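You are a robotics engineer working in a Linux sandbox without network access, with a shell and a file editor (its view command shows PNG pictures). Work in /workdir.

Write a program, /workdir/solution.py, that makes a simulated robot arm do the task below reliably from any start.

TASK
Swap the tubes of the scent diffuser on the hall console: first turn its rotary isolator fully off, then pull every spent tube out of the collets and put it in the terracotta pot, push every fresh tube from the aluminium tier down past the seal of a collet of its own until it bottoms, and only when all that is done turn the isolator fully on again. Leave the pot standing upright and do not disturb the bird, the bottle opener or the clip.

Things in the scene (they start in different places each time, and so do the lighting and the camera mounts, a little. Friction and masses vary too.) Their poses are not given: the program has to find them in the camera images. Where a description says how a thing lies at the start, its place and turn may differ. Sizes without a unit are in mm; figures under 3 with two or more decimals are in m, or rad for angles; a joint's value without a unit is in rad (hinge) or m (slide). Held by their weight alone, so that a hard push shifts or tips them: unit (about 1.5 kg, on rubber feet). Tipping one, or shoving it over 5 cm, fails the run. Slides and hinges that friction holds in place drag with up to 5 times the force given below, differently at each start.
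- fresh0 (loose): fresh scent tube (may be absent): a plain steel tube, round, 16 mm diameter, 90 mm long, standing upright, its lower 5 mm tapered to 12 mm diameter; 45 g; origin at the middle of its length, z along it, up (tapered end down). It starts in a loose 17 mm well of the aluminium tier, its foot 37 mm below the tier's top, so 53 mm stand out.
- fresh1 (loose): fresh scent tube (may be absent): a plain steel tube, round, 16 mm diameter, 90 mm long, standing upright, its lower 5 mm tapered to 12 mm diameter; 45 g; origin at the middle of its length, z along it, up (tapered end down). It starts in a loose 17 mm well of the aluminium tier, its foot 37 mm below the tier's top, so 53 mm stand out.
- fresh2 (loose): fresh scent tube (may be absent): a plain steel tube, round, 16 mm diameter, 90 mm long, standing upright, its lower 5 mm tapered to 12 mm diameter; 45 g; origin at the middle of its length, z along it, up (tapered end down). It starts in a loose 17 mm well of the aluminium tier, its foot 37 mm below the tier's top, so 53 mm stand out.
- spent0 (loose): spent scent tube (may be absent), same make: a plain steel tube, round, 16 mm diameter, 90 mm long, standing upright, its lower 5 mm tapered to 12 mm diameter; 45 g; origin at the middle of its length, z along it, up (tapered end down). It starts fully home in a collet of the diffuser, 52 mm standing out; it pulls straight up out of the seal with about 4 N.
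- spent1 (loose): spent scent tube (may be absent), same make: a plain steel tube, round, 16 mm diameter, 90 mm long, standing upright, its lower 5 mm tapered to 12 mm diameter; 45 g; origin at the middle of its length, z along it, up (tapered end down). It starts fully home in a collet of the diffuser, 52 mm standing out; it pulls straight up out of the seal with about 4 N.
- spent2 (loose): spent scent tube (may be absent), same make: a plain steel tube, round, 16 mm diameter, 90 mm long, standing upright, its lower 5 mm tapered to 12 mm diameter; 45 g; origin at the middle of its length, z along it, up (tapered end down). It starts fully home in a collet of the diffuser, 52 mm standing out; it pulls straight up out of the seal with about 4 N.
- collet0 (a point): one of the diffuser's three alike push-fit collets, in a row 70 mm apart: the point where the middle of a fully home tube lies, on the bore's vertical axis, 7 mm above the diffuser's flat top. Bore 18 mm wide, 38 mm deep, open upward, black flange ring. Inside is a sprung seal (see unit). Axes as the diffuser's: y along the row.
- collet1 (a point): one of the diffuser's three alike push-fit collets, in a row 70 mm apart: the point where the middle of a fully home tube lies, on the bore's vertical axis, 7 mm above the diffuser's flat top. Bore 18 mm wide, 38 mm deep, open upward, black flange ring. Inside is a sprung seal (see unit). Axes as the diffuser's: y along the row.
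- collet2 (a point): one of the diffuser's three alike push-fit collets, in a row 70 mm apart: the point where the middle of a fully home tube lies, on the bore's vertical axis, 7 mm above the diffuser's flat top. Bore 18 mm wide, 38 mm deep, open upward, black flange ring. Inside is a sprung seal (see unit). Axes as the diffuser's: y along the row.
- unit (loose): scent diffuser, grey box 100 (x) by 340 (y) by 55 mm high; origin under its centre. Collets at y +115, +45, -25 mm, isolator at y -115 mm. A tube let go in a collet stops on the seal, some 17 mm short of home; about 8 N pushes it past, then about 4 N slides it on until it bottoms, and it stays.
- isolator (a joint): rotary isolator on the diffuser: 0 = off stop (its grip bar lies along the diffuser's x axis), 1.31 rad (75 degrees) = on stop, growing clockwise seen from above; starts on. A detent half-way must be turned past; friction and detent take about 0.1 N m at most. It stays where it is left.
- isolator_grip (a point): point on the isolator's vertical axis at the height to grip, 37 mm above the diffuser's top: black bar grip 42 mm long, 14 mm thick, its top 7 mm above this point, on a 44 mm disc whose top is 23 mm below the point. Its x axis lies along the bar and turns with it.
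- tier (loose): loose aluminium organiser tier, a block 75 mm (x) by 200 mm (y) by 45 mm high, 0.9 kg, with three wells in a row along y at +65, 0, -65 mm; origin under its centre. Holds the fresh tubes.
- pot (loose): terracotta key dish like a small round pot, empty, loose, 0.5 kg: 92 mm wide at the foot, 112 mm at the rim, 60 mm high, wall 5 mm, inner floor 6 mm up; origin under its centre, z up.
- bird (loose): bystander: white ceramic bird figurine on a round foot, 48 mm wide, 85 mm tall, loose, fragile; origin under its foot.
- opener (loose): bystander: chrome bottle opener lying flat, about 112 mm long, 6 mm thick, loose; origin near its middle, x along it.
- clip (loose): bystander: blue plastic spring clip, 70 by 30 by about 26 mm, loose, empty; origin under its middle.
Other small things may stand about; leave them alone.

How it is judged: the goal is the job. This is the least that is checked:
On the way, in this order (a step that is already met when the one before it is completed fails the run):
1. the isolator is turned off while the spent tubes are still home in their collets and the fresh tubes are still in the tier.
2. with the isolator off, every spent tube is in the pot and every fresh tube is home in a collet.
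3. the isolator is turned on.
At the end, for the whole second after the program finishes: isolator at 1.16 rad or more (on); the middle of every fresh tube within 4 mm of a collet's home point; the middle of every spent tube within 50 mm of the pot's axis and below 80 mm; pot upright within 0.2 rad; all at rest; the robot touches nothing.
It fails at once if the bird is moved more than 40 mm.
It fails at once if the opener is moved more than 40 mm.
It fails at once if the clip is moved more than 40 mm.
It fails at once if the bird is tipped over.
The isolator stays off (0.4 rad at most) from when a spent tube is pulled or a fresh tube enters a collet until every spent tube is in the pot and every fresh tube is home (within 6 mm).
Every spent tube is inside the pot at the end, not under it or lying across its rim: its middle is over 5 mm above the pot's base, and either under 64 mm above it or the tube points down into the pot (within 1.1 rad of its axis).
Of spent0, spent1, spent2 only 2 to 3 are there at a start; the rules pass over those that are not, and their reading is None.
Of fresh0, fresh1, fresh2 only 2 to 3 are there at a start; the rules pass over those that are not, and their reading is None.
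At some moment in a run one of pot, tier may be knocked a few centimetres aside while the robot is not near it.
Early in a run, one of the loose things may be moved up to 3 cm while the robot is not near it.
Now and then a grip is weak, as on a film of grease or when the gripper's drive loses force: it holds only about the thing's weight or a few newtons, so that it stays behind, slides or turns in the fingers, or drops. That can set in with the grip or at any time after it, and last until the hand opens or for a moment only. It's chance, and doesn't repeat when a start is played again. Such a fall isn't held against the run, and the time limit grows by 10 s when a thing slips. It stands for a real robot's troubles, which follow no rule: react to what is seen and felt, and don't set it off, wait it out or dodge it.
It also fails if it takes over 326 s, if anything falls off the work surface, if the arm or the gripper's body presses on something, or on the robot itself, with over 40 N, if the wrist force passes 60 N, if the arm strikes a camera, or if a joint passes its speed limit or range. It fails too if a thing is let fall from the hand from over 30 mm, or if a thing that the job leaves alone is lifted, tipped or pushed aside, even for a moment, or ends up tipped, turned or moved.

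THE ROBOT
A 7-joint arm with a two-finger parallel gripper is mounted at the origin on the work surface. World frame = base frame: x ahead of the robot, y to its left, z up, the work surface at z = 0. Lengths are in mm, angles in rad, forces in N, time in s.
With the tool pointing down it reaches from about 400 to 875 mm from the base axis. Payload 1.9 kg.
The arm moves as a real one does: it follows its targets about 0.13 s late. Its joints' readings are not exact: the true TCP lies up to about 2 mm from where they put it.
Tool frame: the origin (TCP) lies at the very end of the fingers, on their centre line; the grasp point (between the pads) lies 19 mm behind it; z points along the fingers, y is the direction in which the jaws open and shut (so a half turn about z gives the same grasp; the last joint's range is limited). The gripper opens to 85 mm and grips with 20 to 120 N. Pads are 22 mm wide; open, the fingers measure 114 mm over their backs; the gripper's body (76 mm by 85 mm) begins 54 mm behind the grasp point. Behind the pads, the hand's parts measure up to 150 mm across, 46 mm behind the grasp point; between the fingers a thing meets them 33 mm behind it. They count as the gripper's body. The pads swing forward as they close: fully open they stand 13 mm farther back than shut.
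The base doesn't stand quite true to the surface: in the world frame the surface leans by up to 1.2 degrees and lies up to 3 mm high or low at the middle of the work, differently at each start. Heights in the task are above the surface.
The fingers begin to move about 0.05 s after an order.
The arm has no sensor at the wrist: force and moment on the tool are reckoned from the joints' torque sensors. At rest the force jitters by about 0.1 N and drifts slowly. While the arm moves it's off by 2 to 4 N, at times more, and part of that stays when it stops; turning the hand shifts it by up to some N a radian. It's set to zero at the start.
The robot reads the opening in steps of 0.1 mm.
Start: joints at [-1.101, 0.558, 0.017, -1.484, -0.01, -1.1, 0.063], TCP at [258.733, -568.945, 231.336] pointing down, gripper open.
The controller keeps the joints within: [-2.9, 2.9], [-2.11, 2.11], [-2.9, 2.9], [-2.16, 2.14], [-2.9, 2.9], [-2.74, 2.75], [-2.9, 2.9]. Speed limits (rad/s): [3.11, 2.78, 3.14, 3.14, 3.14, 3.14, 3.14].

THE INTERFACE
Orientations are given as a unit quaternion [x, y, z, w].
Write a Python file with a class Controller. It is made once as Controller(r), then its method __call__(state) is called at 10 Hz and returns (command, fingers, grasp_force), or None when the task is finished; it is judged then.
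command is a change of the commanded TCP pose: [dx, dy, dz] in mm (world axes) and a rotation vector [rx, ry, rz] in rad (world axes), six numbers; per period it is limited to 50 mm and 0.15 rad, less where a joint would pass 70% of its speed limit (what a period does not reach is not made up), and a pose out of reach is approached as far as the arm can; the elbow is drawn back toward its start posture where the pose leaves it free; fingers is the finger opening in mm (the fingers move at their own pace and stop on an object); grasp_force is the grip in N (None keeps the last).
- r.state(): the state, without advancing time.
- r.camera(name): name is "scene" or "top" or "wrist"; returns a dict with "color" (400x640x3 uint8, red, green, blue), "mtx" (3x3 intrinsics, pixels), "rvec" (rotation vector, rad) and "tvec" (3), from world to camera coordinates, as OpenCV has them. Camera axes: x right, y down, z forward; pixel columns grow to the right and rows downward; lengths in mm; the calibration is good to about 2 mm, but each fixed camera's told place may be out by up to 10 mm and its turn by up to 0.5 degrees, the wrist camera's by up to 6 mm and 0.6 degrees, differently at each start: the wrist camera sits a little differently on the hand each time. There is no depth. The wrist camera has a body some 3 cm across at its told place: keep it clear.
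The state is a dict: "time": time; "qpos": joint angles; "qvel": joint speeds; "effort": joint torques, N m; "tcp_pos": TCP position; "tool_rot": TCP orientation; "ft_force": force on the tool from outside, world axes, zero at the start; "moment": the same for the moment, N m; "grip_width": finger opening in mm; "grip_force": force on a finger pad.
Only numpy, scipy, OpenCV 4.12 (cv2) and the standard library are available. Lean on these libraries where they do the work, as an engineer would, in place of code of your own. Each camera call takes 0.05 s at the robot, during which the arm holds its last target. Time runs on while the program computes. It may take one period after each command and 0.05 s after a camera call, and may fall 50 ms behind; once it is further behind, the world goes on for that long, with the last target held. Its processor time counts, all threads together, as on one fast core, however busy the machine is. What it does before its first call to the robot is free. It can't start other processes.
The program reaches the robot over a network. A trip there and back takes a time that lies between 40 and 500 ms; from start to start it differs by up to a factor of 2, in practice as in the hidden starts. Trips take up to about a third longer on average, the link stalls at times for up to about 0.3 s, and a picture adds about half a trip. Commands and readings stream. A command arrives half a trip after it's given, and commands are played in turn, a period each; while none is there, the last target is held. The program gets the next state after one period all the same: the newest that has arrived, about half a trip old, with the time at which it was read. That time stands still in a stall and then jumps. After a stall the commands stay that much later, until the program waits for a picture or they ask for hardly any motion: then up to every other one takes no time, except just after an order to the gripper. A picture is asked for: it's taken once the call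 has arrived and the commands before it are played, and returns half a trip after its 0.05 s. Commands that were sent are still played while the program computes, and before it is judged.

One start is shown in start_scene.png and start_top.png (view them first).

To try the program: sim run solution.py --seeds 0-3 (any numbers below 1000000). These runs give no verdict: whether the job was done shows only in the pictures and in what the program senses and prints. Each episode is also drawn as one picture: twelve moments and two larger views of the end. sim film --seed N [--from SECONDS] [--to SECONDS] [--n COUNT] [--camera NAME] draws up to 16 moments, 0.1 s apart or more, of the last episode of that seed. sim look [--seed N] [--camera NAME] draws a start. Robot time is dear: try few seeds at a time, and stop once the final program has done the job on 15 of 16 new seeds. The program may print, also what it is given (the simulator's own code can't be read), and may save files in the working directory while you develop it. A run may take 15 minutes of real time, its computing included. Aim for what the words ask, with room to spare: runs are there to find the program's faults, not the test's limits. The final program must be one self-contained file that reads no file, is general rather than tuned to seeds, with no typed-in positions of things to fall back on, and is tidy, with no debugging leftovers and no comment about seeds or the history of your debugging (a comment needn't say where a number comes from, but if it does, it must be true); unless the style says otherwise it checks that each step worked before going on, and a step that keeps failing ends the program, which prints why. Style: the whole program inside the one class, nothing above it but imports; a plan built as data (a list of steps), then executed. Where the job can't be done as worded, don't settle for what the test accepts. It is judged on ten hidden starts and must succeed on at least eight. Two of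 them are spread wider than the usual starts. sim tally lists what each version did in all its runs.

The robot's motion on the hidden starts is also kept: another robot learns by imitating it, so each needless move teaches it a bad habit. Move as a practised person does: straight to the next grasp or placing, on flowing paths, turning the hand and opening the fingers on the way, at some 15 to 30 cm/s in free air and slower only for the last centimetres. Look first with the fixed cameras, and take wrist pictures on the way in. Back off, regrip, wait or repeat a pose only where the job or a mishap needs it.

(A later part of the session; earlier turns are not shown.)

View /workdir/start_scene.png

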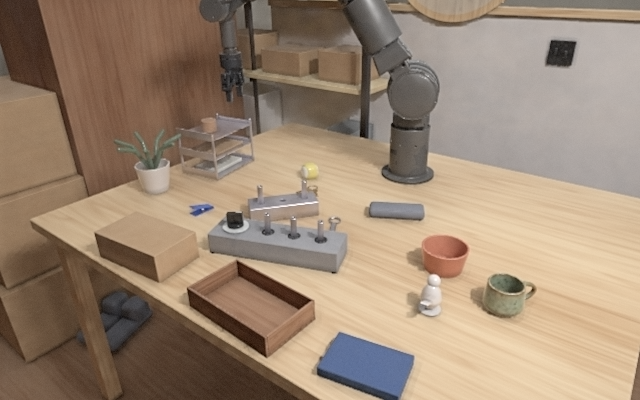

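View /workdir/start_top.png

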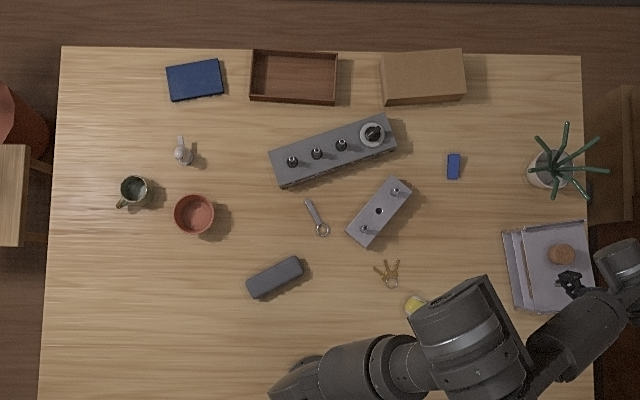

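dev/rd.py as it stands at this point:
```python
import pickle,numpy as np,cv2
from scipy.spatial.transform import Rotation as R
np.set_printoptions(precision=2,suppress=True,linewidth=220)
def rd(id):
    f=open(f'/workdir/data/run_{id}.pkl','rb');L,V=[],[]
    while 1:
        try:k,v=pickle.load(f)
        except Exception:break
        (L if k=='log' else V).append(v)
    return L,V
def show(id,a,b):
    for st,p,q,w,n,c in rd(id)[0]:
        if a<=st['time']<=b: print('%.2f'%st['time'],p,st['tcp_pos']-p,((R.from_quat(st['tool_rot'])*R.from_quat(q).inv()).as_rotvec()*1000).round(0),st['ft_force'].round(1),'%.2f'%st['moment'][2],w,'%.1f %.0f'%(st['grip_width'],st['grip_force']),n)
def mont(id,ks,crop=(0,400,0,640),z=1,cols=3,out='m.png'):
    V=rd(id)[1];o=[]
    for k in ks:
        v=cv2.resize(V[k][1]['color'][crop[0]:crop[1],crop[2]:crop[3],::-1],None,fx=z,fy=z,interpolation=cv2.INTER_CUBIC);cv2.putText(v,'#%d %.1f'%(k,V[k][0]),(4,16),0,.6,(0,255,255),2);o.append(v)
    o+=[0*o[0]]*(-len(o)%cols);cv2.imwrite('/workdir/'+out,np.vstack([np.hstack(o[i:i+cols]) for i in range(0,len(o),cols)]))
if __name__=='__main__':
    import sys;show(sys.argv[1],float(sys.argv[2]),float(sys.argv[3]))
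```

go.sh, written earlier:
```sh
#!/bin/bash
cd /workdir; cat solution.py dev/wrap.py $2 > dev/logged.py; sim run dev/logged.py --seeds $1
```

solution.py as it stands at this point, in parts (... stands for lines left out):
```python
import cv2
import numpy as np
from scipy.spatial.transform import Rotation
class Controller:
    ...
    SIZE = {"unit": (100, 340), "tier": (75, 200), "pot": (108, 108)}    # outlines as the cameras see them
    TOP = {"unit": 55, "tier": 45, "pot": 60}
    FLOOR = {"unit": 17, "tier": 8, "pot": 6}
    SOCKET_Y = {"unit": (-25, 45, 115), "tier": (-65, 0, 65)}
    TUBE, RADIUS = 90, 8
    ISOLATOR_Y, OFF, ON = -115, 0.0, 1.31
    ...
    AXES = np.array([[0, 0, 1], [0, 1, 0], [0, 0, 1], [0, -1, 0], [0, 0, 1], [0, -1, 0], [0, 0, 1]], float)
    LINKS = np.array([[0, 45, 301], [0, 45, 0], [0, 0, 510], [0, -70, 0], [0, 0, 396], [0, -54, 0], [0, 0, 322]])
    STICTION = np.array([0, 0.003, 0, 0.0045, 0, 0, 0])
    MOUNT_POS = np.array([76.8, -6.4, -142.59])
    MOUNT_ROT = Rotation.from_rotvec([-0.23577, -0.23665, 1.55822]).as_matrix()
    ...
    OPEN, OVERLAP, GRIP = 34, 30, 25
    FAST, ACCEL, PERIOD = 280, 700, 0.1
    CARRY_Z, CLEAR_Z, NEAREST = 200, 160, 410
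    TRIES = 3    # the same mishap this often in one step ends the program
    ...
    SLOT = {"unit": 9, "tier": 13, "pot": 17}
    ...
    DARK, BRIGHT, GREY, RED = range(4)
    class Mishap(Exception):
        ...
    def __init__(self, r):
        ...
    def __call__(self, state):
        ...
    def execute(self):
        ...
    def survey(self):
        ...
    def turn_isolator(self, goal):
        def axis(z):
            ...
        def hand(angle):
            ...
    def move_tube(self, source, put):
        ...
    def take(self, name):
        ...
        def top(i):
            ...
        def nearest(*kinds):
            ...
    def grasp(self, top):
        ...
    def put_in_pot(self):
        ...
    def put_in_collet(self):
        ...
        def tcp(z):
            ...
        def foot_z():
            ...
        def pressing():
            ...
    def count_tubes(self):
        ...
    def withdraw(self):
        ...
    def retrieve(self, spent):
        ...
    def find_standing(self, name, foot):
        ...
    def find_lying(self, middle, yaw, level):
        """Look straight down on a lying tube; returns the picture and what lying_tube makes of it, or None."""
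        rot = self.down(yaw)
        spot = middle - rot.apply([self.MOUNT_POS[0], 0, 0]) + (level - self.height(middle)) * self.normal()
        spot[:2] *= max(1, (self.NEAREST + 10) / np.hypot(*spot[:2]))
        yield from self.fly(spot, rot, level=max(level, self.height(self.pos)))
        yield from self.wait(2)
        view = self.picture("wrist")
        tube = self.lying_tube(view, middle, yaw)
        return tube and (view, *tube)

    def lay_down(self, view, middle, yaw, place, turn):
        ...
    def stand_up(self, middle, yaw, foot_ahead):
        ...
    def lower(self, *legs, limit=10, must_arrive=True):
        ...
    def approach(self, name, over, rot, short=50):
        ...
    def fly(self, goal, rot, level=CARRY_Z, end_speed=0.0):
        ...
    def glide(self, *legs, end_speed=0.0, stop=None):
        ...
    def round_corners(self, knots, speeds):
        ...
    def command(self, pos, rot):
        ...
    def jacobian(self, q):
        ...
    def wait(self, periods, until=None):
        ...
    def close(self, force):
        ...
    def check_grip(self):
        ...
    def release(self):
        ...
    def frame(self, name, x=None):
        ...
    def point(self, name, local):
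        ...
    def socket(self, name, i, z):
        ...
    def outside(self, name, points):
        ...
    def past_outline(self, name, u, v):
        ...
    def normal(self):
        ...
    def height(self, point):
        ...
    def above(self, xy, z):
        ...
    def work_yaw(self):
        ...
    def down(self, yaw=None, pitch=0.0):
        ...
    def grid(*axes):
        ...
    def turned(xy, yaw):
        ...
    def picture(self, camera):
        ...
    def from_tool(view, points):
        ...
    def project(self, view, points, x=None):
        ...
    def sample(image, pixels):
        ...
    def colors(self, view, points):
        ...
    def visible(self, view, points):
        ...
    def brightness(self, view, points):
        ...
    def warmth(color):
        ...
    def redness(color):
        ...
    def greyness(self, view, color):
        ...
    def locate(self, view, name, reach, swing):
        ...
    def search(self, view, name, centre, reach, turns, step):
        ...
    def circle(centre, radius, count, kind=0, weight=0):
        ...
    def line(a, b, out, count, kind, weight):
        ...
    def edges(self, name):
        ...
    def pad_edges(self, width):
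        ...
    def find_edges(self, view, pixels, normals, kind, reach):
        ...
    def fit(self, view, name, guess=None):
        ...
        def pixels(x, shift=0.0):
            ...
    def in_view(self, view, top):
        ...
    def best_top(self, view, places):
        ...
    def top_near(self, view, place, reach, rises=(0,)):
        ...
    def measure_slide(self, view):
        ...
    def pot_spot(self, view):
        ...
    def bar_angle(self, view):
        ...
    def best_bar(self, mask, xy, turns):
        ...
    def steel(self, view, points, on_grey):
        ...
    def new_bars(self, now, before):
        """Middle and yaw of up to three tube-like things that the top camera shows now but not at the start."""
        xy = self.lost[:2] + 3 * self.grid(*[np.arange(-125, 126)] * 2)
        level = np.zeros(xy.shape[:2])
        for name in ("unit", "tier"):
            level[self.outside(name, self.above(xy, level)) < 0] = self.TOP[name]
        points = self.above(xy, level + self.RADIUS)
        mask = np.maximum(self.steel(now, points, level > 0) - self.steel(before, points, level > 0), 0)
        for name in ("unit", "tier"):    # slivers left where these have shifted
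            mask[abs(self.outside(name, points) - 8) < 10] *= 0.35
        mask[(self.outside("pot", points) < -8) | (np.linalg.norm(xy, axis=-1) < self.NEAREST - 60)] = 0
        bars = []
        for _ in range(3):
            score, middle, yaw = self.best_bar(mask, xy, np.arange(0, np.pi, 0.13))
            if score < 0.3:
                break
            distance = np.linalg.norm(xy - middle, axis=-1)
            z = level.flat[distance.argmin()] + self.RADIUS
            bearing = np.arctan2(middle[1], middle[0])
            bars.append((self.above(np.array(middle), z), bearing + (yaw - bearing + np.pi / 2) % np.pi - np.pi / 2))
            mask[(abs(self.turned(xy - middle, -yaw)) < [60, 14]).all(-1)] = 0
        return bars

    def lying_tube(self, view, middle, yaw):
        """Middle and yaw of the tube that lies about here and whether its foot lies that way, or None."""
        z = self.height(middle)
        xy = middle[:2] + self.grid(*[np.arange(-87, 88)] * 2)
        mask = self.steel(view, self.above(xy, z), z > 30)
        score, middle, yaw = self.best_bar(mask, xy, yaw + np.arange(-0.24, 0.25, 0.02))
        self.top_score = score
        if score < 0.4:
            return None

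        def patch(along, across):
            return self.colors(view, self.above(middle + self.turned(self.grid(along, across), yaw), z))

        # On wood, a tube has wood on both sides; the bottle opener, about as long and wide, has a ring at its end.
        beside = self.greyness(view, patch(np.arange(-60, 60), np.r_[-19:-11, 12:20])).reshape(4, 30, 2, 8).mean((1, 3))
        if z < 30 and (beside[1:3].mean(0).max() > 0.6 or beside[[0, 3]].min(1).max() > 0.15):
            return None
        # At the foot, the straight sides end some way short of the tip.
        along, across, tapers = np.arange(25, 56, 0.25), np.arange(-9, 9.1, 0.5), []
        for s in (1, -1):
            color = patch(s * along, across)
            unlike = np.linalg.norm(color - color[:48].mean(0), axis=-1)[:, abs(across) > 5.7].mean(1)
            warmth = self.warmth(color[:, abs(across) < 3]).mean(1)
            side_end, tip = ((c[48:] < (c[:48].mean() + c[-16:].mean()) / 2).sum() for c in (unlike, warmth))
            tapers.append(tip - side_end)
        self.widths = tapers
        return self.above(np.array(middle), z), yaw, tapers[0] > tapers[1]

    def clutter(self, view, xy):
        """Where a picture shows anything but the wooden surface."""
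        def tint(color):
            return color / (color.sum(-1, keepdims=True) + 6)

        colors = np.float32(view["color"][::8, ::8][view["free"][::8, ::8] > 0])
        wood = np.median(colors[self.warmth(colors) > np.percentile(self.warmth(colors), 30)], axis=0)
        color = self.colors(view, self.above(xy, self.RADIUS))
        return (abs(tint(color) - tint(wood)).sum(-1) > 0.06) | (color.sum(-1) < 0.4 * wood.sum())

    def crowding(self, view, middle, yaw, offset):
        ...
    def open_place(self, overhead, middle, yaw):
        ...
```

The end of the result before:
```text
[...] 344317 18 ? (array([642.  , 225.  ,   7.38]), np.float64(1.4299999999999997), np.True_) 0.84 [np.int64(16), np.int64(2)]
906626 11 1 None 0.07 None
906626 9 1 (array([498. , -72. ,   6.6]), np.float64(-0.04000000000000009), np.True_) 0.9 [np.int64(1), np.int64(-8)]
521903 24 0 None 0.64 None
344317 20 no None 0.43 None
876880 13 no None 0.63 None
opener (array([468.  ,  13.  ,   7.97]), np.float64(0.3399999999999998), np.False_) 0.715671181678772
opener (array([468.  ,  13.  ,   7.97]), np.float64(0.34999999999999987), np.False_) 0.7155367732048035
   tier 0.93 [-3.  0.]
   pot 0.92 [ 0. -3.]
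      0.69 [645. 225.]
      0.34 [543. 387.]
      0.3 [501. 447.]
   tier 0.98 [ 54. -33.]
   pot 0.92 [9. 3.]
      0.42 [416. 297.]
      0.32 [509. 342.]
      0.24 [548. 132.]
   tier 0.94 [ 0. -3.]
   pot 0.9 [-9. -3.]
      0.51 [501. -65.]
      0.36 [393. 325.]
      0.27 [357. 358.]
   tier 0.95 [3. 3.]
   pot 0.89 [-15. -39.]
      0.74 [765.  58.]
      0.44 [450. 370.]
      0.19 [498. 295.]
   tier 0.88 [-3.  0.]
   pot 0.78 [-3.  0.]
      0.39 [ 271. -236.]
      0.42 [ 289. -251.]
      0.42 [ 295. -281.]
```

```bash
cd /workdir; cat > dev/off7.py <<'E'
import sys,time;sys.path.insert(0,'dev')
from rd import *
exec(open('solution.py').read())
o=[]
for id,k,m,y in((521903,9,[423,205],1.82),(521903,7,[576,158],1.82),(344317,8,[413,224],-1.25),(344317,6,[375,-204],-1.88),(876880,8,[341,431],-.27),(876880,6,[493,-135],1),(906626,9,[468,13],.34)):
    V=rd(id)[1];c=Controller(None);c.x=V[k][2].copy();c.middle=V[k][3]
    col=c.colors(V[k][1],c.above(np.array(m)+c.turned(c.grid(np.arange(-75,75,1/6),np.arange(-20,20,1/6)),y),8))
    w=c.warmth(col);o.append(np.vstack([np.uint8(col[...,::-1]),np.repeat(np.uint8(np.clip(w*1200,0,255))[...,None],3,2)]))
cv2.imwrite('m.png',np.hstack(o))
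E
python3 dev/off7.py
```

View /workdir/m.png

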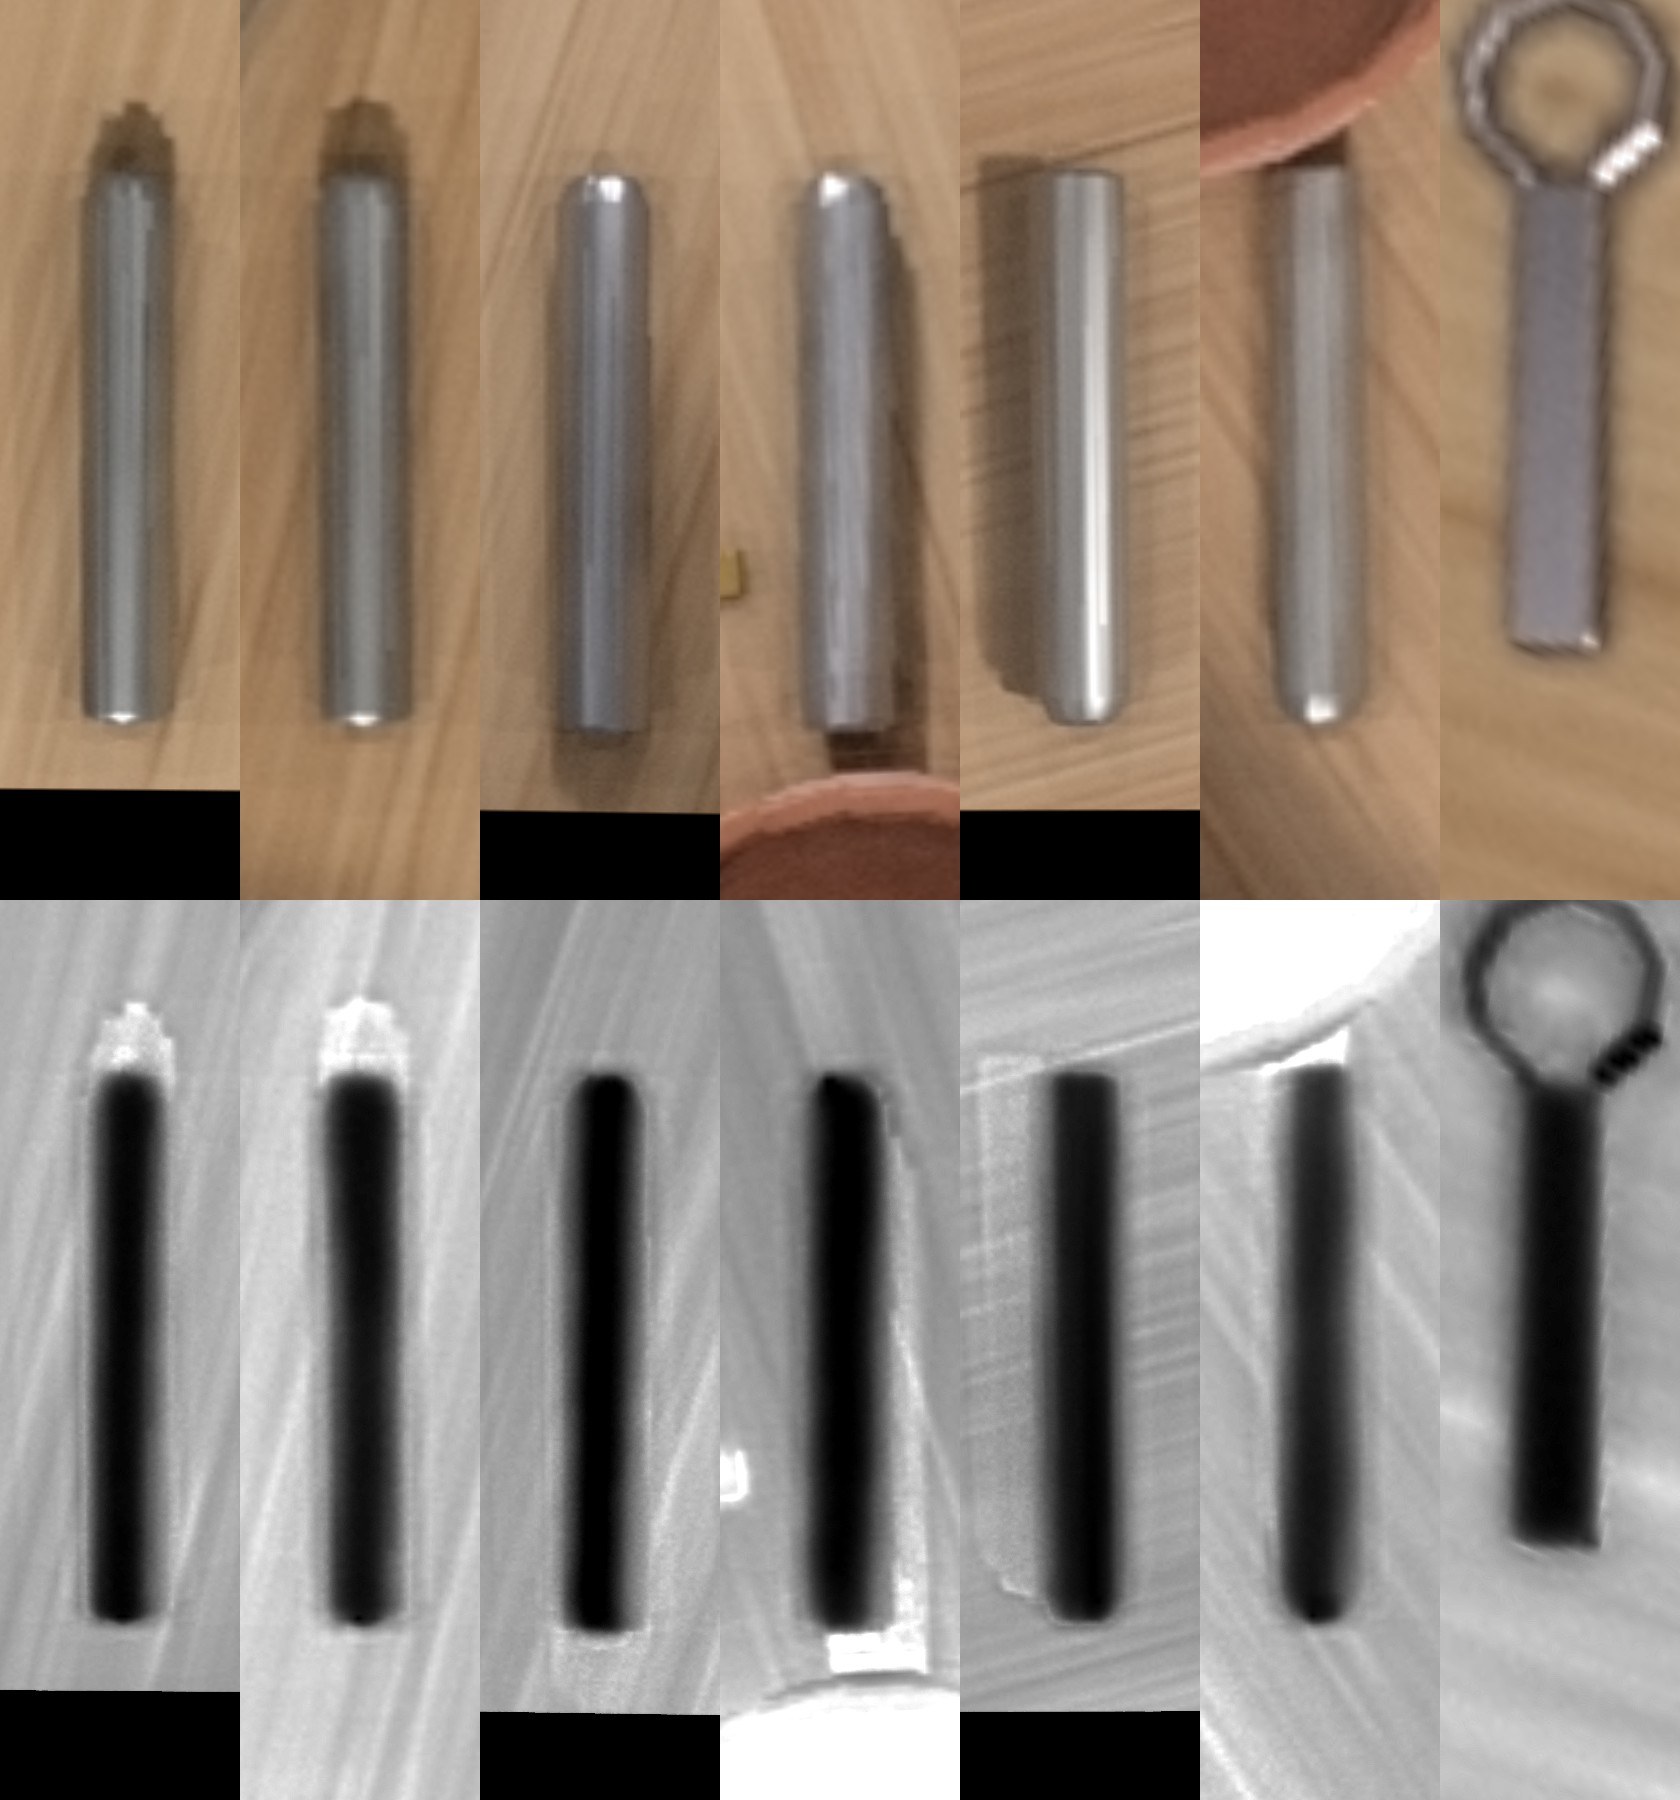

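```bash
cd /workdir; python3 - <<'E'
s=open('solution.py').read()
a=s.index("        # On wood, a tube has wood");b=s.index("    def clutter")
s=s[:a]+'''        if z > 30:
            return self.above(np.array(middle), z), yaw, None
        # Toward the foot, the shading across the tube changes already some way short of the tip.
        along, across, tips, tapers = np.arange(25, 56, 0.25), np.arange(-7.5, 7.6, 0.5), [], []
        for s in (1, -1):
            color = patch(s * along, across)
            warmth = self.warmth(color[:, abs(across) < 3]).mean(1)
            tip = 40 + np.argmax(warmth[40:] > warmth[:40].mean() + 0.04)
            tips.append(along[tip])
            light = np.log(color.mean(-1) + 10)
            tapers.append(abs(light[tip - 18:tip - 10].mean(0) - light[tip - 38:tip - 28].mean(0)).mean())
        self.widths = tapers, sum(tips)
        beside = self.greyness(view, patch(np.arange(-30, 31), np.r_[-19:-11, 12:20])).reshape(-1, 2, 8).mean((0, 2))
        if abs(sum(tips) - self.TUBE - 2) > 7 or beside.max() > 0.6:    # the bottle opener, or a grey thing's edge
            return None
        middle = middle + self.turned(np.array([(tips[0] - tips[1]) / 2, 0]), yaw)
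        return self.above(middle, z), yaw, tapers[0] > tapers[1]

'''+s[b:]
s=s.replace("rot.apply([self.MOUNT_POS[0], 0, 0])","rot.apply([62, 0, 0])")
s=s.replace("mask[abs(self.outside(name, points) - 8) < 10] *= 0.35","mask[abs(self.outside(name, points) - 7) < 7] *= 0.5")
s=s.replace("            if score < 0.3:\n","            if score < 0.25:\n")
open('solution.py','w').write(s)
E
OMP_NUM_THREADS=1 python3 dev/off6.py
```

```text
521903 9 0 (array([423.  , 205.  ,  13.85]), np.float64(1.8199999999999998), np.False_) 0.74 ([np.float32(0.024589507), np.float32(0.037090562)], np.float64(90.5))
521903 7 0 (array([575.94, 158.24,  13.74]), np.float64(1.8199999999999998), np.False_) 0.74 ([np.float32(0.022747317), np.float32(0.041021377)], np.float64(90.5))
344317 8 0 (array([413.16, 223.53,   8.44]), np.float64(-1.25), np.False_) 0.76 ([np.float32(0.015383628), np.float32(0.111417845)], np.float64(92.0))
344317 6 0 (array([ 374.96, -204.12,    8.45]), np.float64(-1.88), np.False_) 0.82 ([np.float32(0.025459735), np.float32(0.11722075)], np.float64(91.25))
876880 8 1 (array([340.4 , 431.17,   7.41]), np.float64(-0.27000000000000013), np.True_) 0.84 ([np.float32(0.03157193), np.float32(0.023059445)], np.float64(90.75))
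876880 6 1 (array([ 492.66, -135.53,    7.97]), np.float64(0.9999999999999999), np.True_) 0.78 ([np.float32(0.104782954), np.float32(0.04269714)], np.float64(91.75))
344317 18 ? (array([641.95, 224.63,   7.38]), np.float64(1.4299999999999997), np.True_) 0.84 ([np.float32(0.066725686), np.float32(0.031210206)], np.float64(90.75))
906626 11 1 None 0.07 None
906626 9 1 (array([498.37, -72.01,   6.6 ]), np.float64(-0.04000000000000009), np.True_) 0.9 ([np.float32(0.0919971), np.float32(0.030524008)], np.float64(89.25))
521903 24 0 None 0.64 ([np.float32(0.050354373), np.float32(0.02057034)], np.float64(89.5))
344317 20 no None 0.43 ([np.float32(0.0075100316), np.float32(0.016967513)], np.float64(70.0))
876880 13 no None 0.63 ([np.float32(0.013588183), np.float32(0.038202547)], np.float64(85.0))
opener None 0.715671181678772
opener None 0.7155367732048035
   tier 0.93 [-3.  0.]
   pot 0.92 [ 0. -3.]
      0.69 [645. 225.]
      0.36 [591. 393.]
      0.34 [534. 366.]
   tier 0.98 [ 54. -33.]
   pot 0.92 [9. 3.]
      0.42 [416. 297.]
      0.33 [509. 342.]
      0.29 [488. 372.]
   tier 0.94 [ 0. -3.]
   pot 0.9 [-9. -3.]
      0.51 [501. -65.]
      0.36 [381. 346.]
      0.22 [348. 307.]
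   tier 0.95 [3. 3.]
   pot 0.89 [-15. -39.]
      0.74 [765.  58.]
      0.45 [432. 391.]
      0.2 [501. 298.]
   tier 0.88 [-3.  0.]
   pot 0.78 [-3.  0.]
      0.48 [ 589. -245.]
      0.39 [ 271. -236.]
      0.42 [ 289. -251.]
```

```bash
cd /workdir && wc solution.py && cat -n solution.py | sed -n 1,480p
```

```bash
cd /workdir && cat -n solution.py | sed -n 481,900p
```

```bash
cd /workdir && cat -n solution.py | sed -n '901,$p'; cat dev/go.sh dev/wrap.py dev/t_inject.py; sim tally
```

```text
  927  6108 49756 solution.py
     1	import cv2
     2	import numpy as np
     3	from scipy.spatial.transform import Rotation
     4	
     5	
     6	class Controller:
     7	    """Swaps the tubes of the scent diffuser. Units: mm, rad, N, s.
     8	
     9	    The plan is a list of steps. A step is a generator that yields one command per period, and raises
    10	    Mishap when it has not worked; it is then tried again from whatever state things are in.
    11	    """
    12	
    13	    # The things, each in its own frame.
    14	    SIZE = {"unit": (100, 340), "tier": (75, 200), "pot": (108, 108)}    # outlines as the cameras see them
    15	    TOP = {"unit": 55, "tier": 45, "pot": 60}
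    16	    FLOOR = {"unit": 17, "tier": 8, "pot": 6}
    17	    SOCKET_Y = {"unit": (-25, 45, 115), "tier": (-65, 0, 65)}
    18	    TUBE, RADIUS = 90, 8
    19	    ISOLATOR_Y, OFF, ON = -115, 0.0, 1.31
    20	
    21	    # The arm: joint axes, the link after each joint, and the wrist camera's told mount in the tool frame.
    22	    AXES = np.array([[0, 0, 1], [0, 1, 0], [0, 0, 1], [0, -1, 0], [0, 0, 1], [0, -1, 0], [0, 0, 1]], float)
    23	    LINKS = np.array([[0, 45, 301], [0, 45, 0], [0, 0, 510], [0, -70, 0], [0, 0, 396], [0, -54, 0], [0, 0, 322]])
    24	    STICTION = np.array([0, 0.003, 0, 0.0045, 0, 0, 0])
    25	    MOUNT_POS = np.array([76.8, -6.4, -142.59])
    26	    MOUNT_ROT = Rotation.from_rotvec([-0.23577, -0.23665, 1.55822]).as_matrix()
    27	
    28	    # Handling. The grip is light, so that a blocked tube slides in the fingers before the wrist is overloaded.
    29	    OPEN, OVERLAP, GRIP = 34, 30, 25
    30	    FAST, ACCEL, PERIOD = 280, 700, 0.1
    31	    CARRY_Z, CLEAR_Z, NEAREST = 200, 160, 410
    32	    TRIES = 3    # the same mishap this often in one step ends the program
    33	
    34	    # The estimate x: the wrist camera's shift and turn, the surface's two slopes and height,
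    35	    # then x, y, z and yaw of each thing from these slots on.
    36	    SLOT = {"unit": 9, "tier": 13, "pot": 17}
    37	
    38	    # Kinds of edge, by what lies inside it.
    39	    DARK, BRIGHT, GREY, RED = range(4)
    40	
    41	    class Mishap(Exception):
    42	        """A step has not worked."""
    43	
    44	    def __init__(self, r):
    45	        cv2.setNumThreads(1)
    46	        self.r = r
    47	        self.fingers, self.force, self.speed = 85, self.GRIP, 0.0
    48	        self.heading, self.nudge, self.bias = np.zeros(7), np.zeros(7), np.zeros(6)
    49	        self.x, self.middle = np.zeros(21), np.zeros(2)
    50	        self.cov = np.diag(np.r_[[4] * 3, [0.006] * 3, 0.012, 0.012, 3, [15, 15, 0.7, 0.1] * 3] ** 2.0)
    51	        self.sockets = {"unit": ["unseen"] * 3, "tier": ["unseen"] * 3}
    52	        self.bar = self.ON
    53	        self.foot = None      # the held tube's lower end, in the tool frame
    54	        self.lost = None      # where the hand was when it lost a tube
    55	        self.stands = []      # (thing, place on it) where that tube may have stayed standing
    56	        self.in_pot = []      # where the spent tubes were put, from the pot's axis
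    57	        self.blocked = 0      # how often the held tube has missed its collet
    58	        self.plan = [
    59	            ("find the things", self.survey),
    60	            ("turn the isolator off", self.turn_isolator, self.OFF),
    61	            *[("put a spent tube in the pot", self.move_tube, "unit", self.put_in_pot)] * 3,
    62	            *[("fit a fresh tube", self.move_tube, "tier", self.put_in_collet)] * 3,
    63	            ("account for the tubes", self.count_tubes),
    64	            ("turn the isolator on", self.turn_isolator, self.ON),
    65	            ("take the hand away", self.withdraw),
    66	        ]
    67	        self.script = self.execute()
    68	
    69	    def __call__(self, state):
    70	        self.state = state
    71	        command = next(self.script, None)
    72	        return None if command is None else (command, self.fingers, self.force)
    73	
    74	    def execute(self):
    75	        for title, step, *args in self.plan:
    76	            self.mishaps = []
    77	            while True:
    78	                try:
    79	                    yield from step(*args) or ()
    80	                    break
    81	                except self.Mishap as why:
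    82	                    print(f"{self.state['time']:.1f} s, {title}: {why}")
    83	                    self.mishaps.append(str(why))
    84	                    self.speed = 0.0
    85	                    if self.mishaps.count(str(why)) == self.TRIES:
    86	                        print(f"Stopped: could not {title}, because {why}.")
    87	                        return
    88	
    89	    # ---------------------------------------------------------------- steps
    90	
    91	    def survey(self):
    92	        """Place the things roughly with the top camera, and the wrist camera by the pads that it sees."""
    93	        top, wrist = self.picture("top"), self.picture("wrist")
    94	        self.pos, self.rot = wrist["tool_pos"], Rotation.from_matrix(wrist["tool_rot"])
    95	        self.first_view, self.parked = top, (self.pos, self.rot)
    96	        self.fit(wrist, None)
    97	        for name in self.SIZE:
    98	            turns = np.radians(np.arange(-90, 90, 6))
    99	            score, xy, yaw = self.search(top, name, (500, 0), (400, 550), turns, 6)
   100	            if score < 0.5:
   101	                raise self.Mishap(f"the top camera does not show the {name}")
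   102	            self.x[self.SLOT[name]:][:4] = *xy, 0, yaw
   103	        self.middle = self.x[9:11].copy()
   104	        # The isolator, black on a white plate, is at the end of the diffuser that shows more contrast.
   105	        disc = np.vstack([self.circle([0, 0, 58], radius, 24)[:, :3] for radius in (18, 24, 30)])
   106	        ends = [self.brightness(top, self.point("unit", disc + [0, s * self.ISOLATOR_Y, 0])).std() for s in (1, -1)]
   107	        self.unit_flip = np.pi * (ends[1] > ends[0])
   108	        self.x[12] += self.unit_flip
   109	
   110	    def turn_isolator(self, goal):
   111	        def axis(z):
   112	            return self.point("unit", [0, self.ISOLATOR_Y, z])
   113	
   114	        def hand(angle):
   115	            return self.down(self.work_yaw() - angle)
   116	
   117	        self.fingers = self.OPEN
   118	        view = yield from self.approach("unit", axis(self.CLEAR_Z), hand(self.bar))
   119	        if self.mishaps:
   120	            self.bar = self.bar_angle(view)
   121	        yield from self.glide((axis(125), self.FAST, hand(self.bar)), (axis(100), 150), (axis(77), 90))
   122	        yield from self.close(30)
   123	        yield from self.glide((axis(77), 200, hand(goal + (0.02 if goal == self.ON else -0.02))))
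   124	        yield from self.wait(2)
   125	        self.bar = self.bar_angle((yield from self.release()))
   126	        if abs(self.bar - goal) > 0.08:
   127	            raise self.Mishap("the isolator has not reached its stop")
   128	
   129	    def move_tube(self, source, put):
   130	        """Move the next tube from source, if one is left there."""
   131	        if self.lost is not None:
   132	            yield from self.retrieve(spent=source == "unit")
   133	        elif self.foot is None:
   134	            yield from self.take(source)
   135	        if self.foot is not None:
   136	            yield from put()
   137	
   138	    def take(self, name):
   139	        sockets = self.sockets[name]
   140	
   141	        def top(i):
   142	            return self.socket(name, i, self.FLOOR[name] + self.TUBE)
   143	
   144	        def nearest(*kinds):
   145	            return min((i for i in range(3) if sockets[i] in kinds), default=None,
   146	                       key=lambda i: np.linalg.norm(top(i) - self.pos))
   147	
   148	        for _ in range(4):
   149	            i = nearest("waiting", "unseen")
   150	            if i is None:
   151	                return
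   152	            if name == "tier" and sockets == ["unseen"] * 3:
   153	                view = yield from self.approach(name, top(1) + [0, 0, 100], self.down(), short=90)
   154	            else:
   155	                view = yield from self.approach(name, top(i) + [0, 0, 68], self.down())
   156	            seen = {k: self.top_near(view, top(k), 3) for k in range(3)
   157	                    if sockets[k] in ("waiting", "unseen") and self.in_view(view, top(k))}
   158	            for k, place in seen.items():
   159	                if sockets[k] == "unseen":
   160	                    sockets[k] = "empty" if place is None else "waiting"
   161	            i = nearest("waiting")
   162	            if seen.get(i) is not None:
   163	                sockets[i], self.blocked = "empty", 0
   164	                self.stands = [(name, [0, self.SOCKET_Y[name][i], self.FLOOR[name]])]
   165	                yield from self.grasp((seen[i] + top(i)) / 2)
   166	                return
   167	        raise self.Mishap(f"the next tube in the {name} cannot be seen")
   168	
   169	    def grasp(self, top):
   170	        """Take hold of a standing tube."""
   171	        up = self.normal()
   172	        yield from self.glide((top + 22 * up, self.FAST, self.down()), (top, 160), (top - self.OVERLAP * up, 110))
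   173	        yield from self.close(self.GRIP + 5 * bool(self.mishaps))
   174	        self.foot, self.lost = np.array([0.0, 0.0, self.TUBE - self.OVERLAP]), None
   175	
   176	    def put_in_pot(self):
   177	        view = yield from self.approach("pot", self.point("pot", [0, 0, self.CARRY_Z]), self.down())
   178	        self.measure_slide(view)
   179	        spot = self.pot_spot(view)
   180	        floor, up = self.point("pot", [0, 0, self.FLOOR["pot"]]) + spot, self.normal()
   181	        # Close to the base, the hand leans so that the wrist stays within reach.
   182	        reach = np.hypot(*floor[:2])
   183	        rot = Rotation.from_rotvec(np.cross(up, floor / reach) * max(self.NEAREST - reach, 0) / 380) * self.down()
   184	        tcp = floor - rot.apply(self.foot)
   185	        yield from self.glide((tcp + 105 * up, self.FAST, rot), (tcp + 35 * up, 180), (tcp + up, 80))
   186	        yield from self.wait(2)
   187	        view = yield from self.release()
   188	        if self.top_near(view, floor - rot.apply([0, 0, self.TUBE]), 7) is None:
   189	            self.lost = self.pos
   190	            raise self.Mishap("the tube is not seen standing in the pot")
   191	        self.in_pot.append(spot)
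   192	
   193	    def put_in_collet(self):
   194	        floor, top = self.FLOOR["unit"], self.TOP["unit"]
   195	        foot = self.pos + self.rot.apply(self.foot)
   196	        i = min((i for i in range(3) if self.sockets["unit"][i] == "empty"),
   197	                key=lambda i: np.linalg.norm(self.socket("unit", i, top) - foot))
   198	        self.stands.append(("unit", [0, self.SOCKET_Y["unit"][i], floor]))
   199	        aside = [(0, 3.5, -3.5)[self.blocked], 0, 0]
   200	
   201	        def tcp(z):
   202	            return self.socket("unit", i, z) - self.down().apply(self.foot + aside)
   203	
   204	        def foot_z():
   205	            return self.height(self.state["tcp_pos"]) - self.foot[2]
   206	
   207	        def pressing():
   208	            return self.state["ft_force"][2] - rest > (19 if floor + 8 < foot_z() < top - 10 else 13)
   209	
   210	        if self.blocked or np.linalg.norm(self.pos - tcp(floor + 12)) > 20:
   211	            view = yield from self.approach("unit", self.socket("unit", i, self.CARRY_Z), self.down(), short=25)
   212	            self.measure_slide(view)
   213	            yield from self.glide((tcp(112), self.FAST, self.down()), (tcp(80), 130), (tcp(top + 7), 60), end_speed=35)
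   214	            yield from self.wait(8, until=lambda: np.hypot(*(self.state["tcp_pos"] - self.pos)[:2]) < 2.5)
   215	            rest = self.state["ft_force"][2]
   216	        else:
   217	            rest = self.free_force
   218	        deepest = max(floor - 4, top + 4 - self.foot[2])
   219	        felt = yield from self.glide((tcp(floor + 1.5), 35), (tcp(deepest), 7), stop=pressing)
   220	        felt = felt or (yield from self.wait(5, until=pressing))
   221	        if felt and foot_z() > top - 10:
   222	            self.blocked += 1
   223	            raise self.Mishap("the tube has missed the bore")
   224	        view = yield from self.release()
   225	        self.blocked = 0
   226	        if not felt or self.top_near(view, self.socket("unit", i, floor + self.TUBE), 4) is None:
   227	            self.lost = self.pos
   228	            raise self.Mishap("the tube is not home")
   229	        self.sockets["unit"][i] = "home"
   230	
   231	    def count_tubes(self):
   232	        spent, fresh = len(self.in_pot), self.sockets["unit"].count("home")
   233	        if min(spent, fresh) < 2:
   234	            raise self.Mishap(f"only {spent} spent and {fresh} fresh tubes were found")
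   235	
   236	    def withdraw(self):
   237	        yield from self.glide((self.pos + 70 * self.normal(), self.FAST))
   238	        yield from self.wait(2)
   239	
   240	    # ---------------------------------------------------------------- getting a lost tube back
   241	
   242	    def retrieve(self, spent):
   243	        """End with the lost tube upright in the hand, or with a spent one known to be in the pot."""
   244	        self.fingers = self.OPEN
   245	        for name, foot in self.stands[::-1]:
   246	            if np.hypot(*(self.point(name, foot) - self.lost)[:2]) < 45:
   247	                top = yield from self.find_standing(name, foot)
   248	                if top is not None:
   249	                    return (yield from self.grasp(top))
   250	        yield from self.fly(*self.parked, level=self.parked[0][2])
   251	        yield from self.wait(3)
   252	        overhead = self.picture("top")
   253	        unit = self.search(overhead, "unit", self.x[9:11], (40, 40), self.x[12:13], 2)[1]
   254	        shift = np.r_[self.x[9:11] - unit, 0]
   255	        overhead["pos"] = overhead["pos"] + shift
   256	        for name in ("tier", "pot"):    # either may have been knocked aside since it was last seen
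   257	            k = self.SLOT[name]
   258	            turns = self.x[k + 3] + np.arange(-0.5, 0.5, 0.04)
   259	            score, xy, yaw = self.search(overhead, name, self.x[k:k + 2], (90, 90), turns, 3)
   260	            if score > 0.5 and np.linalg.norm(self.x[k:k + 2] - xy) > 12:
   261	                self.x[k:k + 2], self.x[k + 3] = xy, yaw
   262	        for middle, yaw in self.new_bars(overhead, dict(self.first_view, pos=self.first_view["pos"] + shift)):
   263	            lying = yield from self.find_lying(middle, yaw, 140)
   264	            if lying:
   265	                break
   266	        else:
   267	            if spent and np.hypot(*(self.x[17:19] - self.lost[:2])) < 120:
   268	                self.in_pot.append(self.lost - self.point("pot", [0, 0, self.height(self.lost)]))
   269	                self.lost = None
   270	                return
   271	            raise self.Mishap("the lost tube cannot be found")
   272	        view, middle, yaw, _ = lying
   273	        place, turn = self.open_place(overhead, middle, yaw)
   274	        if place is not middle:
   275	            yield from self.lay_down(view, middle, yaw, place, turn)
   276	        lying = yield from self.find_lying(place, turn, 65)
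   277	        if not lying:
   278	            raise self.Mishap("the tube has not stayed where it lay")
   279	        yield from self.stand_up(*lying[1:])
   280	        top = yield from self.find_standing(*self.stands[-1])
   281	        if top is None:
   282	            raise self.Mishap("the tube has not stayed upright")
   283	        yield from self.grasp(top)
   284	
   285	    def find_standing(self, name, foot):
   286	        """The top of a tube that stands on this place, or above it on a collet's seal; None if there is none."""
   287	        view = yield from self.approach(name, self.point(name, foot) + [0, 0, self.TUBE + 85], self.down(), short=0)
   288	        top = self.point(name, foot) + self.TUBE * self.normal()
   289	        if foot[2] == self.TOP[name]:
   290	            return self.top_near(view, top, 9)
   291	        return self.top_near(view, top, 1, np.arange(0, 22 if name == "unit" else 1))
   292	
   293	    def find_lying(self, middle, yaw, level):
   294	        """Look straight down on a lying tube; returns the picture and what lying_tube makes of it, or None."""
   295	        rot = self.down(yaw)
   296	        spot = middle - rot.apply([62, 0, 0]) + (level - self.height(middle)) * self.normal()
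   297	        spot[:2] *= max(1, (self.NEAREST + 10) / np.hypot(*spot[:2]))
   298	        yield from self.fly(spot, rot, level=max(level, self.height(self.pos)))
   299	        yield from self.wait(2)
   300	        view = self.picture("wrist")
   301	        tube = self.lying_tube(view, middle, yaw)
   302	        return tube and (view, *tube)
   303	
   304	    def lay_down(self, view, middle, yaw, place, turn):
   305	        """Move a lying tube to another place and yaw."""
   306	        up, along = self.normal(), self.down(yaw).apply([1, 0, 0])
   307	        crowding = {s: self.crowding(view, middle, yaw, s) for s in (0, -10, 10, -20, 20, -30, 30, -40, 40)}
   308	        offset = min(crowding, key=crowding.get)
   309	        if crowding[offset] >= 1:
   310	            raise self.Mishap("the fallen tube lies too close to something for the fingers to get round it")
   311	        tcp = middle + offset * along - 4.5 * up
   312	        self.fingers = 25
   313	        yield from self.glide((tcp + 110 * up, self.FAST, self.down(yaw)), (tcp + (60 if crowding[offset] else 6) * up, 100))
   314	        yield from self.lower((tcp, 10))
   315	        yield from self.close(40)
   316	        self.foot = np.array([self.TUBE / 2 - offset, 0, 0])
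   317	        tcp = place + self.down(turn).apply([offset, 0, 0]) - 4 * up
   318	        yield from self.fly(tcp + 60 * up, self.down(turn))
   319	        yield from self.glide((tcp + 6 * up, 100))
   320	        yield from self.lower((tcp, 8))
   321	        yield from self.release()
   322	        yield from self.glide((self.pos + 60 * up, 150))
   323	
   324	    def stand_up(self, middle, yaw, foot_ahead):
   325	        """Take the tube with the hand leaning one way, lean the hand the other way, and stand it on the diffuser."""
   326	        up, bearing = self.normal(), np.arctan2(middle[1], middle[0])
   327	        yaw = bearing + (yaw + np.pi * (not foot_ahead) - bearing + np.pi) % (2 * np.pi) - np.pi
   328	        rot, along = self.down(yaw, np.pi / 4), self.down(yaw).apply([1, 0, 0])
   329	        tcp = middle - 15 * along + 3 * up
   330	        yield from self.fly(tcp + 60 * up, rot)
   331	        yield from self.glide((tcp + 6 * up, 100))
   332	        yield from self.lower((tcp, 8))
   333	        yield from self.close(40)
   334	        self.foot = rot.inv().apply(middle + self.TUBE / 2 * along - tcp)
   335	        spot = [-30 * np.cos(self.unit_flip), 80, self.TOP["unit"]]
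   336	        self.stands.append(("unit", spot))
   337	        foot = self.point("unit", spot)
   338	        rot = self.down(np.arctan2(foot[1], foot[0]) + np.sign(yaw - bearing) * np.pi / 2, -np.pi / 4)
   339	        tcp = foot - rot.apply(self.foot)
   340	        yield from self.fly(tcp + 90 * up, rot)
   341	        yield from self.glide((tcp + 5 * up, 100))
   342	        yield from self.lower((tcp - 4 * up, 7), limit=4, must_arrive=False)
   343	        self.lost = self.pos
   344	        yield from self.release()
   345	        yield from self.glide((self.pos + 80 * up, 150))
   346	
   347	    def lower(self, *legs, limit=10, must_arrive=True):
   348	        """Go down by feel."""
   349	        yield from self.wait(4)
   350	        rest = self.state["ft_force"][2]
   351	        touched = yield from self.glide(*legs, stop=lambda: self.state["ft_force"][2] - rest > limit)
   352	        if touched and must_arrive:
   353	            short = self.height(self.state["tcp_pos"]) - self.height(legs[-1][0])
   354	            yield from self.glide((self.state["tcp_pos"] + 0.5 * self.normal(), 60))
   355	            if short > 4 and self.foot is None:
   356	                raise self.Mishap("something is in the way of the fingers")
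   357	
   358	    # ---------------------------------------------------------------- motion
   359	
   360	    def approach(self, name, over, rot, short=50):
   361	        """Fly toward over, and locate the thing with a wrist picture taken a little short of it."""
   362	        level = max(self.height(self.pos), self.CLEAR_Z if self.foot is None else self.CARRY_Z)
   363	        gap = rot.inv().apply(self.pos + (level - self.height(self.pos)) * self.normal() - over)
   364	        gap *= min(0.5, short / max(np.linalg.norm(gap), 1))
   365	        gap[0] = min(gap[0], 0)    # from further out the fingers would hide the target
   366	        spot = over + rot.apply(gap)
   367	        spot[:2] *= max(1, self.NEAREST / np.hypot(*spot[:2]))
   368	        yield from self.fly(spot, rot, level, end_speed=100)
   369	        view = self.picture("wrist")
   370	        if not self.locate(view, name, 75, 0.32):
   371	            yield from self.glide((self.pos + (300 - self.height(self.pos)) * self.normal(), self.FAST))
   372	            view = self.picture("wrist")
   373	            if not self.locate(view, name, 150, 1.5):
   374	                raise self.Mishap(f"the wrist camera does not show the {name}")
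   375	        return view
   376	
   377	    def fly(self, goal, rot, level=CARRY_Z, end_speed=0.0):
   378	        """Rise straight to level, then go to goal, keeping off the base and turning by way of the wrist's middle."""
   379	        up, rise = self.normal(), max(level - self.height(self.pos), 0)
   380	        start, legs = self.pos + rise * up, []
   381	        if rise > 45:
   382	            legs.append((self.pos + 33 * up, 200) if self.foot is None else (self.pos + 42 * up, 100))
   383	        legs.append((start, self.FAST))
   384	        way = goal - start
   385	        share = np.clip(-(start[:2] @ way[:2]) / max(way[:2] @ way[:2], 1), 0.3, 0.7)
   386	        via, turn = start + share * way, (rot * self.rot.inv()).as_rotvec()
   387	        inside = (self.NEAREST + 15) / np.hypot(*via[:2])
   388	        via[:2] *= max(inside, 1)
   389	        if np.linalg.norm(turn) > 2:
   390	            via += (self.height(start) - self.height(via)) * up
   391	            yield from self.glide(*legs, (via, self.FAST, self.down(np.arctan2(via[1], via[0]))), end_speed=150)
   392	            legs = []
   393	        elif inside > 1 and np.linalg.norm(way) > 200:
   394	            legs.append((via, self.FAST, Rotation.from_rotvec(share * turn) * self.rot))
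   395	        if self.height(goal) < self.CLEAR_Z - 25 < self.height(start):
   396	            legs.append((goal + (self.height(start) - self.height(goal)) * up, self.FAST, rot))
   397	        yield from self.glide(*legs, (goal, self.FAST, rot), end_speed=end_speed)
   398	
   399	    def glide(self, *legs, end_speed=0.0, stop=None):
   400	        """Follow legs (point, speed[, orientation]) with rounded corners; true if stop() cut it short."""
   401	        lever, origin = 220, self.rot    # a turn counts as travel at this radius
   402	        knots, speeds = [np.r_[self.pos, 0, 0, 0]], []
   403	        for point, speed, *rot in legs:
   404	            knot = np.r_[point, lever * (rot[0] * origin.inv()).as_rotvec() if rot else knots[-1][3:]]
   405	            if np.linalg.norm(knot - knots[-1]) > 0.3:
   406	                knots.append(knot)
   407	                speeds.append(speed)
   408	        if not speeds:
   409	            return False
   410	        path, limits = self.round_corners(knots, speeds)
   411	        s = np.r_[0, np.cumsum(np.linalg.norm(np.diff(path, axis=0), axis=1))]
   412	        v2, gain = limits ** 2, 2 * self.ACCEL * s
   413	        v2[0], v2[-1] = min(v2[0], self.speed ** 2), min(v2[-1], end_speed ** 2)
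   414	        v2 = np.minimum(np.minimum.accumulate(v2 - gain) + gain, np.minimum.accumulate((v2 + gain)[::-1])[::-1] - gain)
   415	        v = np.sqrt(np.maximum(v2, 1))
   416	        t = np.r_[0, np.cumsum(2 * np.diff(s) / (v[1:] + v[:-1]))]
   417	        self.speed = 0.0
   418	        for now in np.linspace(0, t[-1], int(np.ceil(t[-1] / self.PERIOD)) + 1)[1:]:
   419	            self.check_grip()
   420	            if stop and stop():
   421	                return True
   422	            knot = np.array([np.interp(now, t, column) for column in path.T])
   423	            yield self.command(knot[:3], Rotation.from_rotvec(knot[3:] / lever) * origin)
   424	        self.speed = end_speed
   425	        return False
   426	
   427	    def round_corners(self, knots, speeds):
   428	        """A dense path through the knots, and the speed limit at each of its points."""
   429	        path, limits = [knots[0]], [speeds[0]]
   430	        u = np.linspace(0, 1, 25)[1:, None]
   431	        for k, speed in enumerate(speeds):
   432	            a, b, c = knots[k], knots[k + 1], knots[min(k + 2, len(speeds))]
   433	            before, after = np.linalg.norm(b - a), np.linalg.norm(c - b)
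   434	            cut = min(50, 0.95 * np.linalg.norm(b - path[-1]), 0.6 * after)
   435	            enter = b - (b - a) * cut / before
   436	            path += list(path[-1] + u * (enter - path[-1]))
   437	            limits += [speed] * len(u)
   438	            if after:
   439	                leave = b + (c - b) * cut / after
   440	                bend = max(np.linalg.norm((c - b) / after - (b - a) / before), 1e-3)
   441	                path += list((1 - u) ** 2 * enter + 2 * u * (1 - u) * b + u ** 2 * leave)
   442	                limits += list(np.minimum(np.where(u[:, 0] < 0.5, speed, speeds[k + 1]),
   443	                                          np.sqrt(1.5 * self.ACCEL * cut / bend)))
   444	        return np.array(path), np.array(limits, float)
   445	
   446	    def command(self, pos, rot):
   447	        """The change to this pose. Shoulder and elbow stick when they reverse, so they get a fading nudge then."""
   448	        change = np.r_[pos - self.pos, (rot * self.rot.inv()).as_rotvec()]
   449	        jac = self.jacobian(self.state["qpos"])
   450	        heading = np.clip(self.heading + np.linalg.pinv(jac) @ change / 0.0005, -1, 1)
   451	        self.nudge = 0.5 * self.nudge + self.STICTION * (heading - self.heading)
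   452	        bias = jac @ self.nudge
   453	        change += bias - self.bias
   454	        self.pos, self.rot, self.heading, self.bias = pos, rot, heading, bias
   455	        return change
   456	
   457	    def jacobian(self, q):
   458	        rot, pos, axes, places = np.eye(3), np.zeros(3), [], []
   459	        for angle, axis, link in zip(q, self.AXES, self.LINKS):
   460	            axes.append(rot @ axis)
   461	            places.append(pos)
   462	            rot = rot @ cv2.Rodrigues(angle * axis)[0]
   463	            pos = pos + rot @ link
   464	        return np.c_[np.cross(axes, pos - np.array(places)), axes].T
   465	
   466	    def wait(self, periods, until=None):
   467	        for _ in range(periods):
   468	            if until and until():
   469	                return True
   470	            self.speed = 0.0
   471	            yield self.command(self.pos, self.rot)
   472	        return False
   473	
   474	    def close(self, force):
   475	        yield from self.wait(1)
   476	        self.free_force = self.state["ft_force"][2]
   477	        self.fingers, self.force = 0, force
   478	        yield from self.wait(15, until=lambda: self.state["grip_width"] < 17)
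   479	
   480	    def check_grip(self):
```

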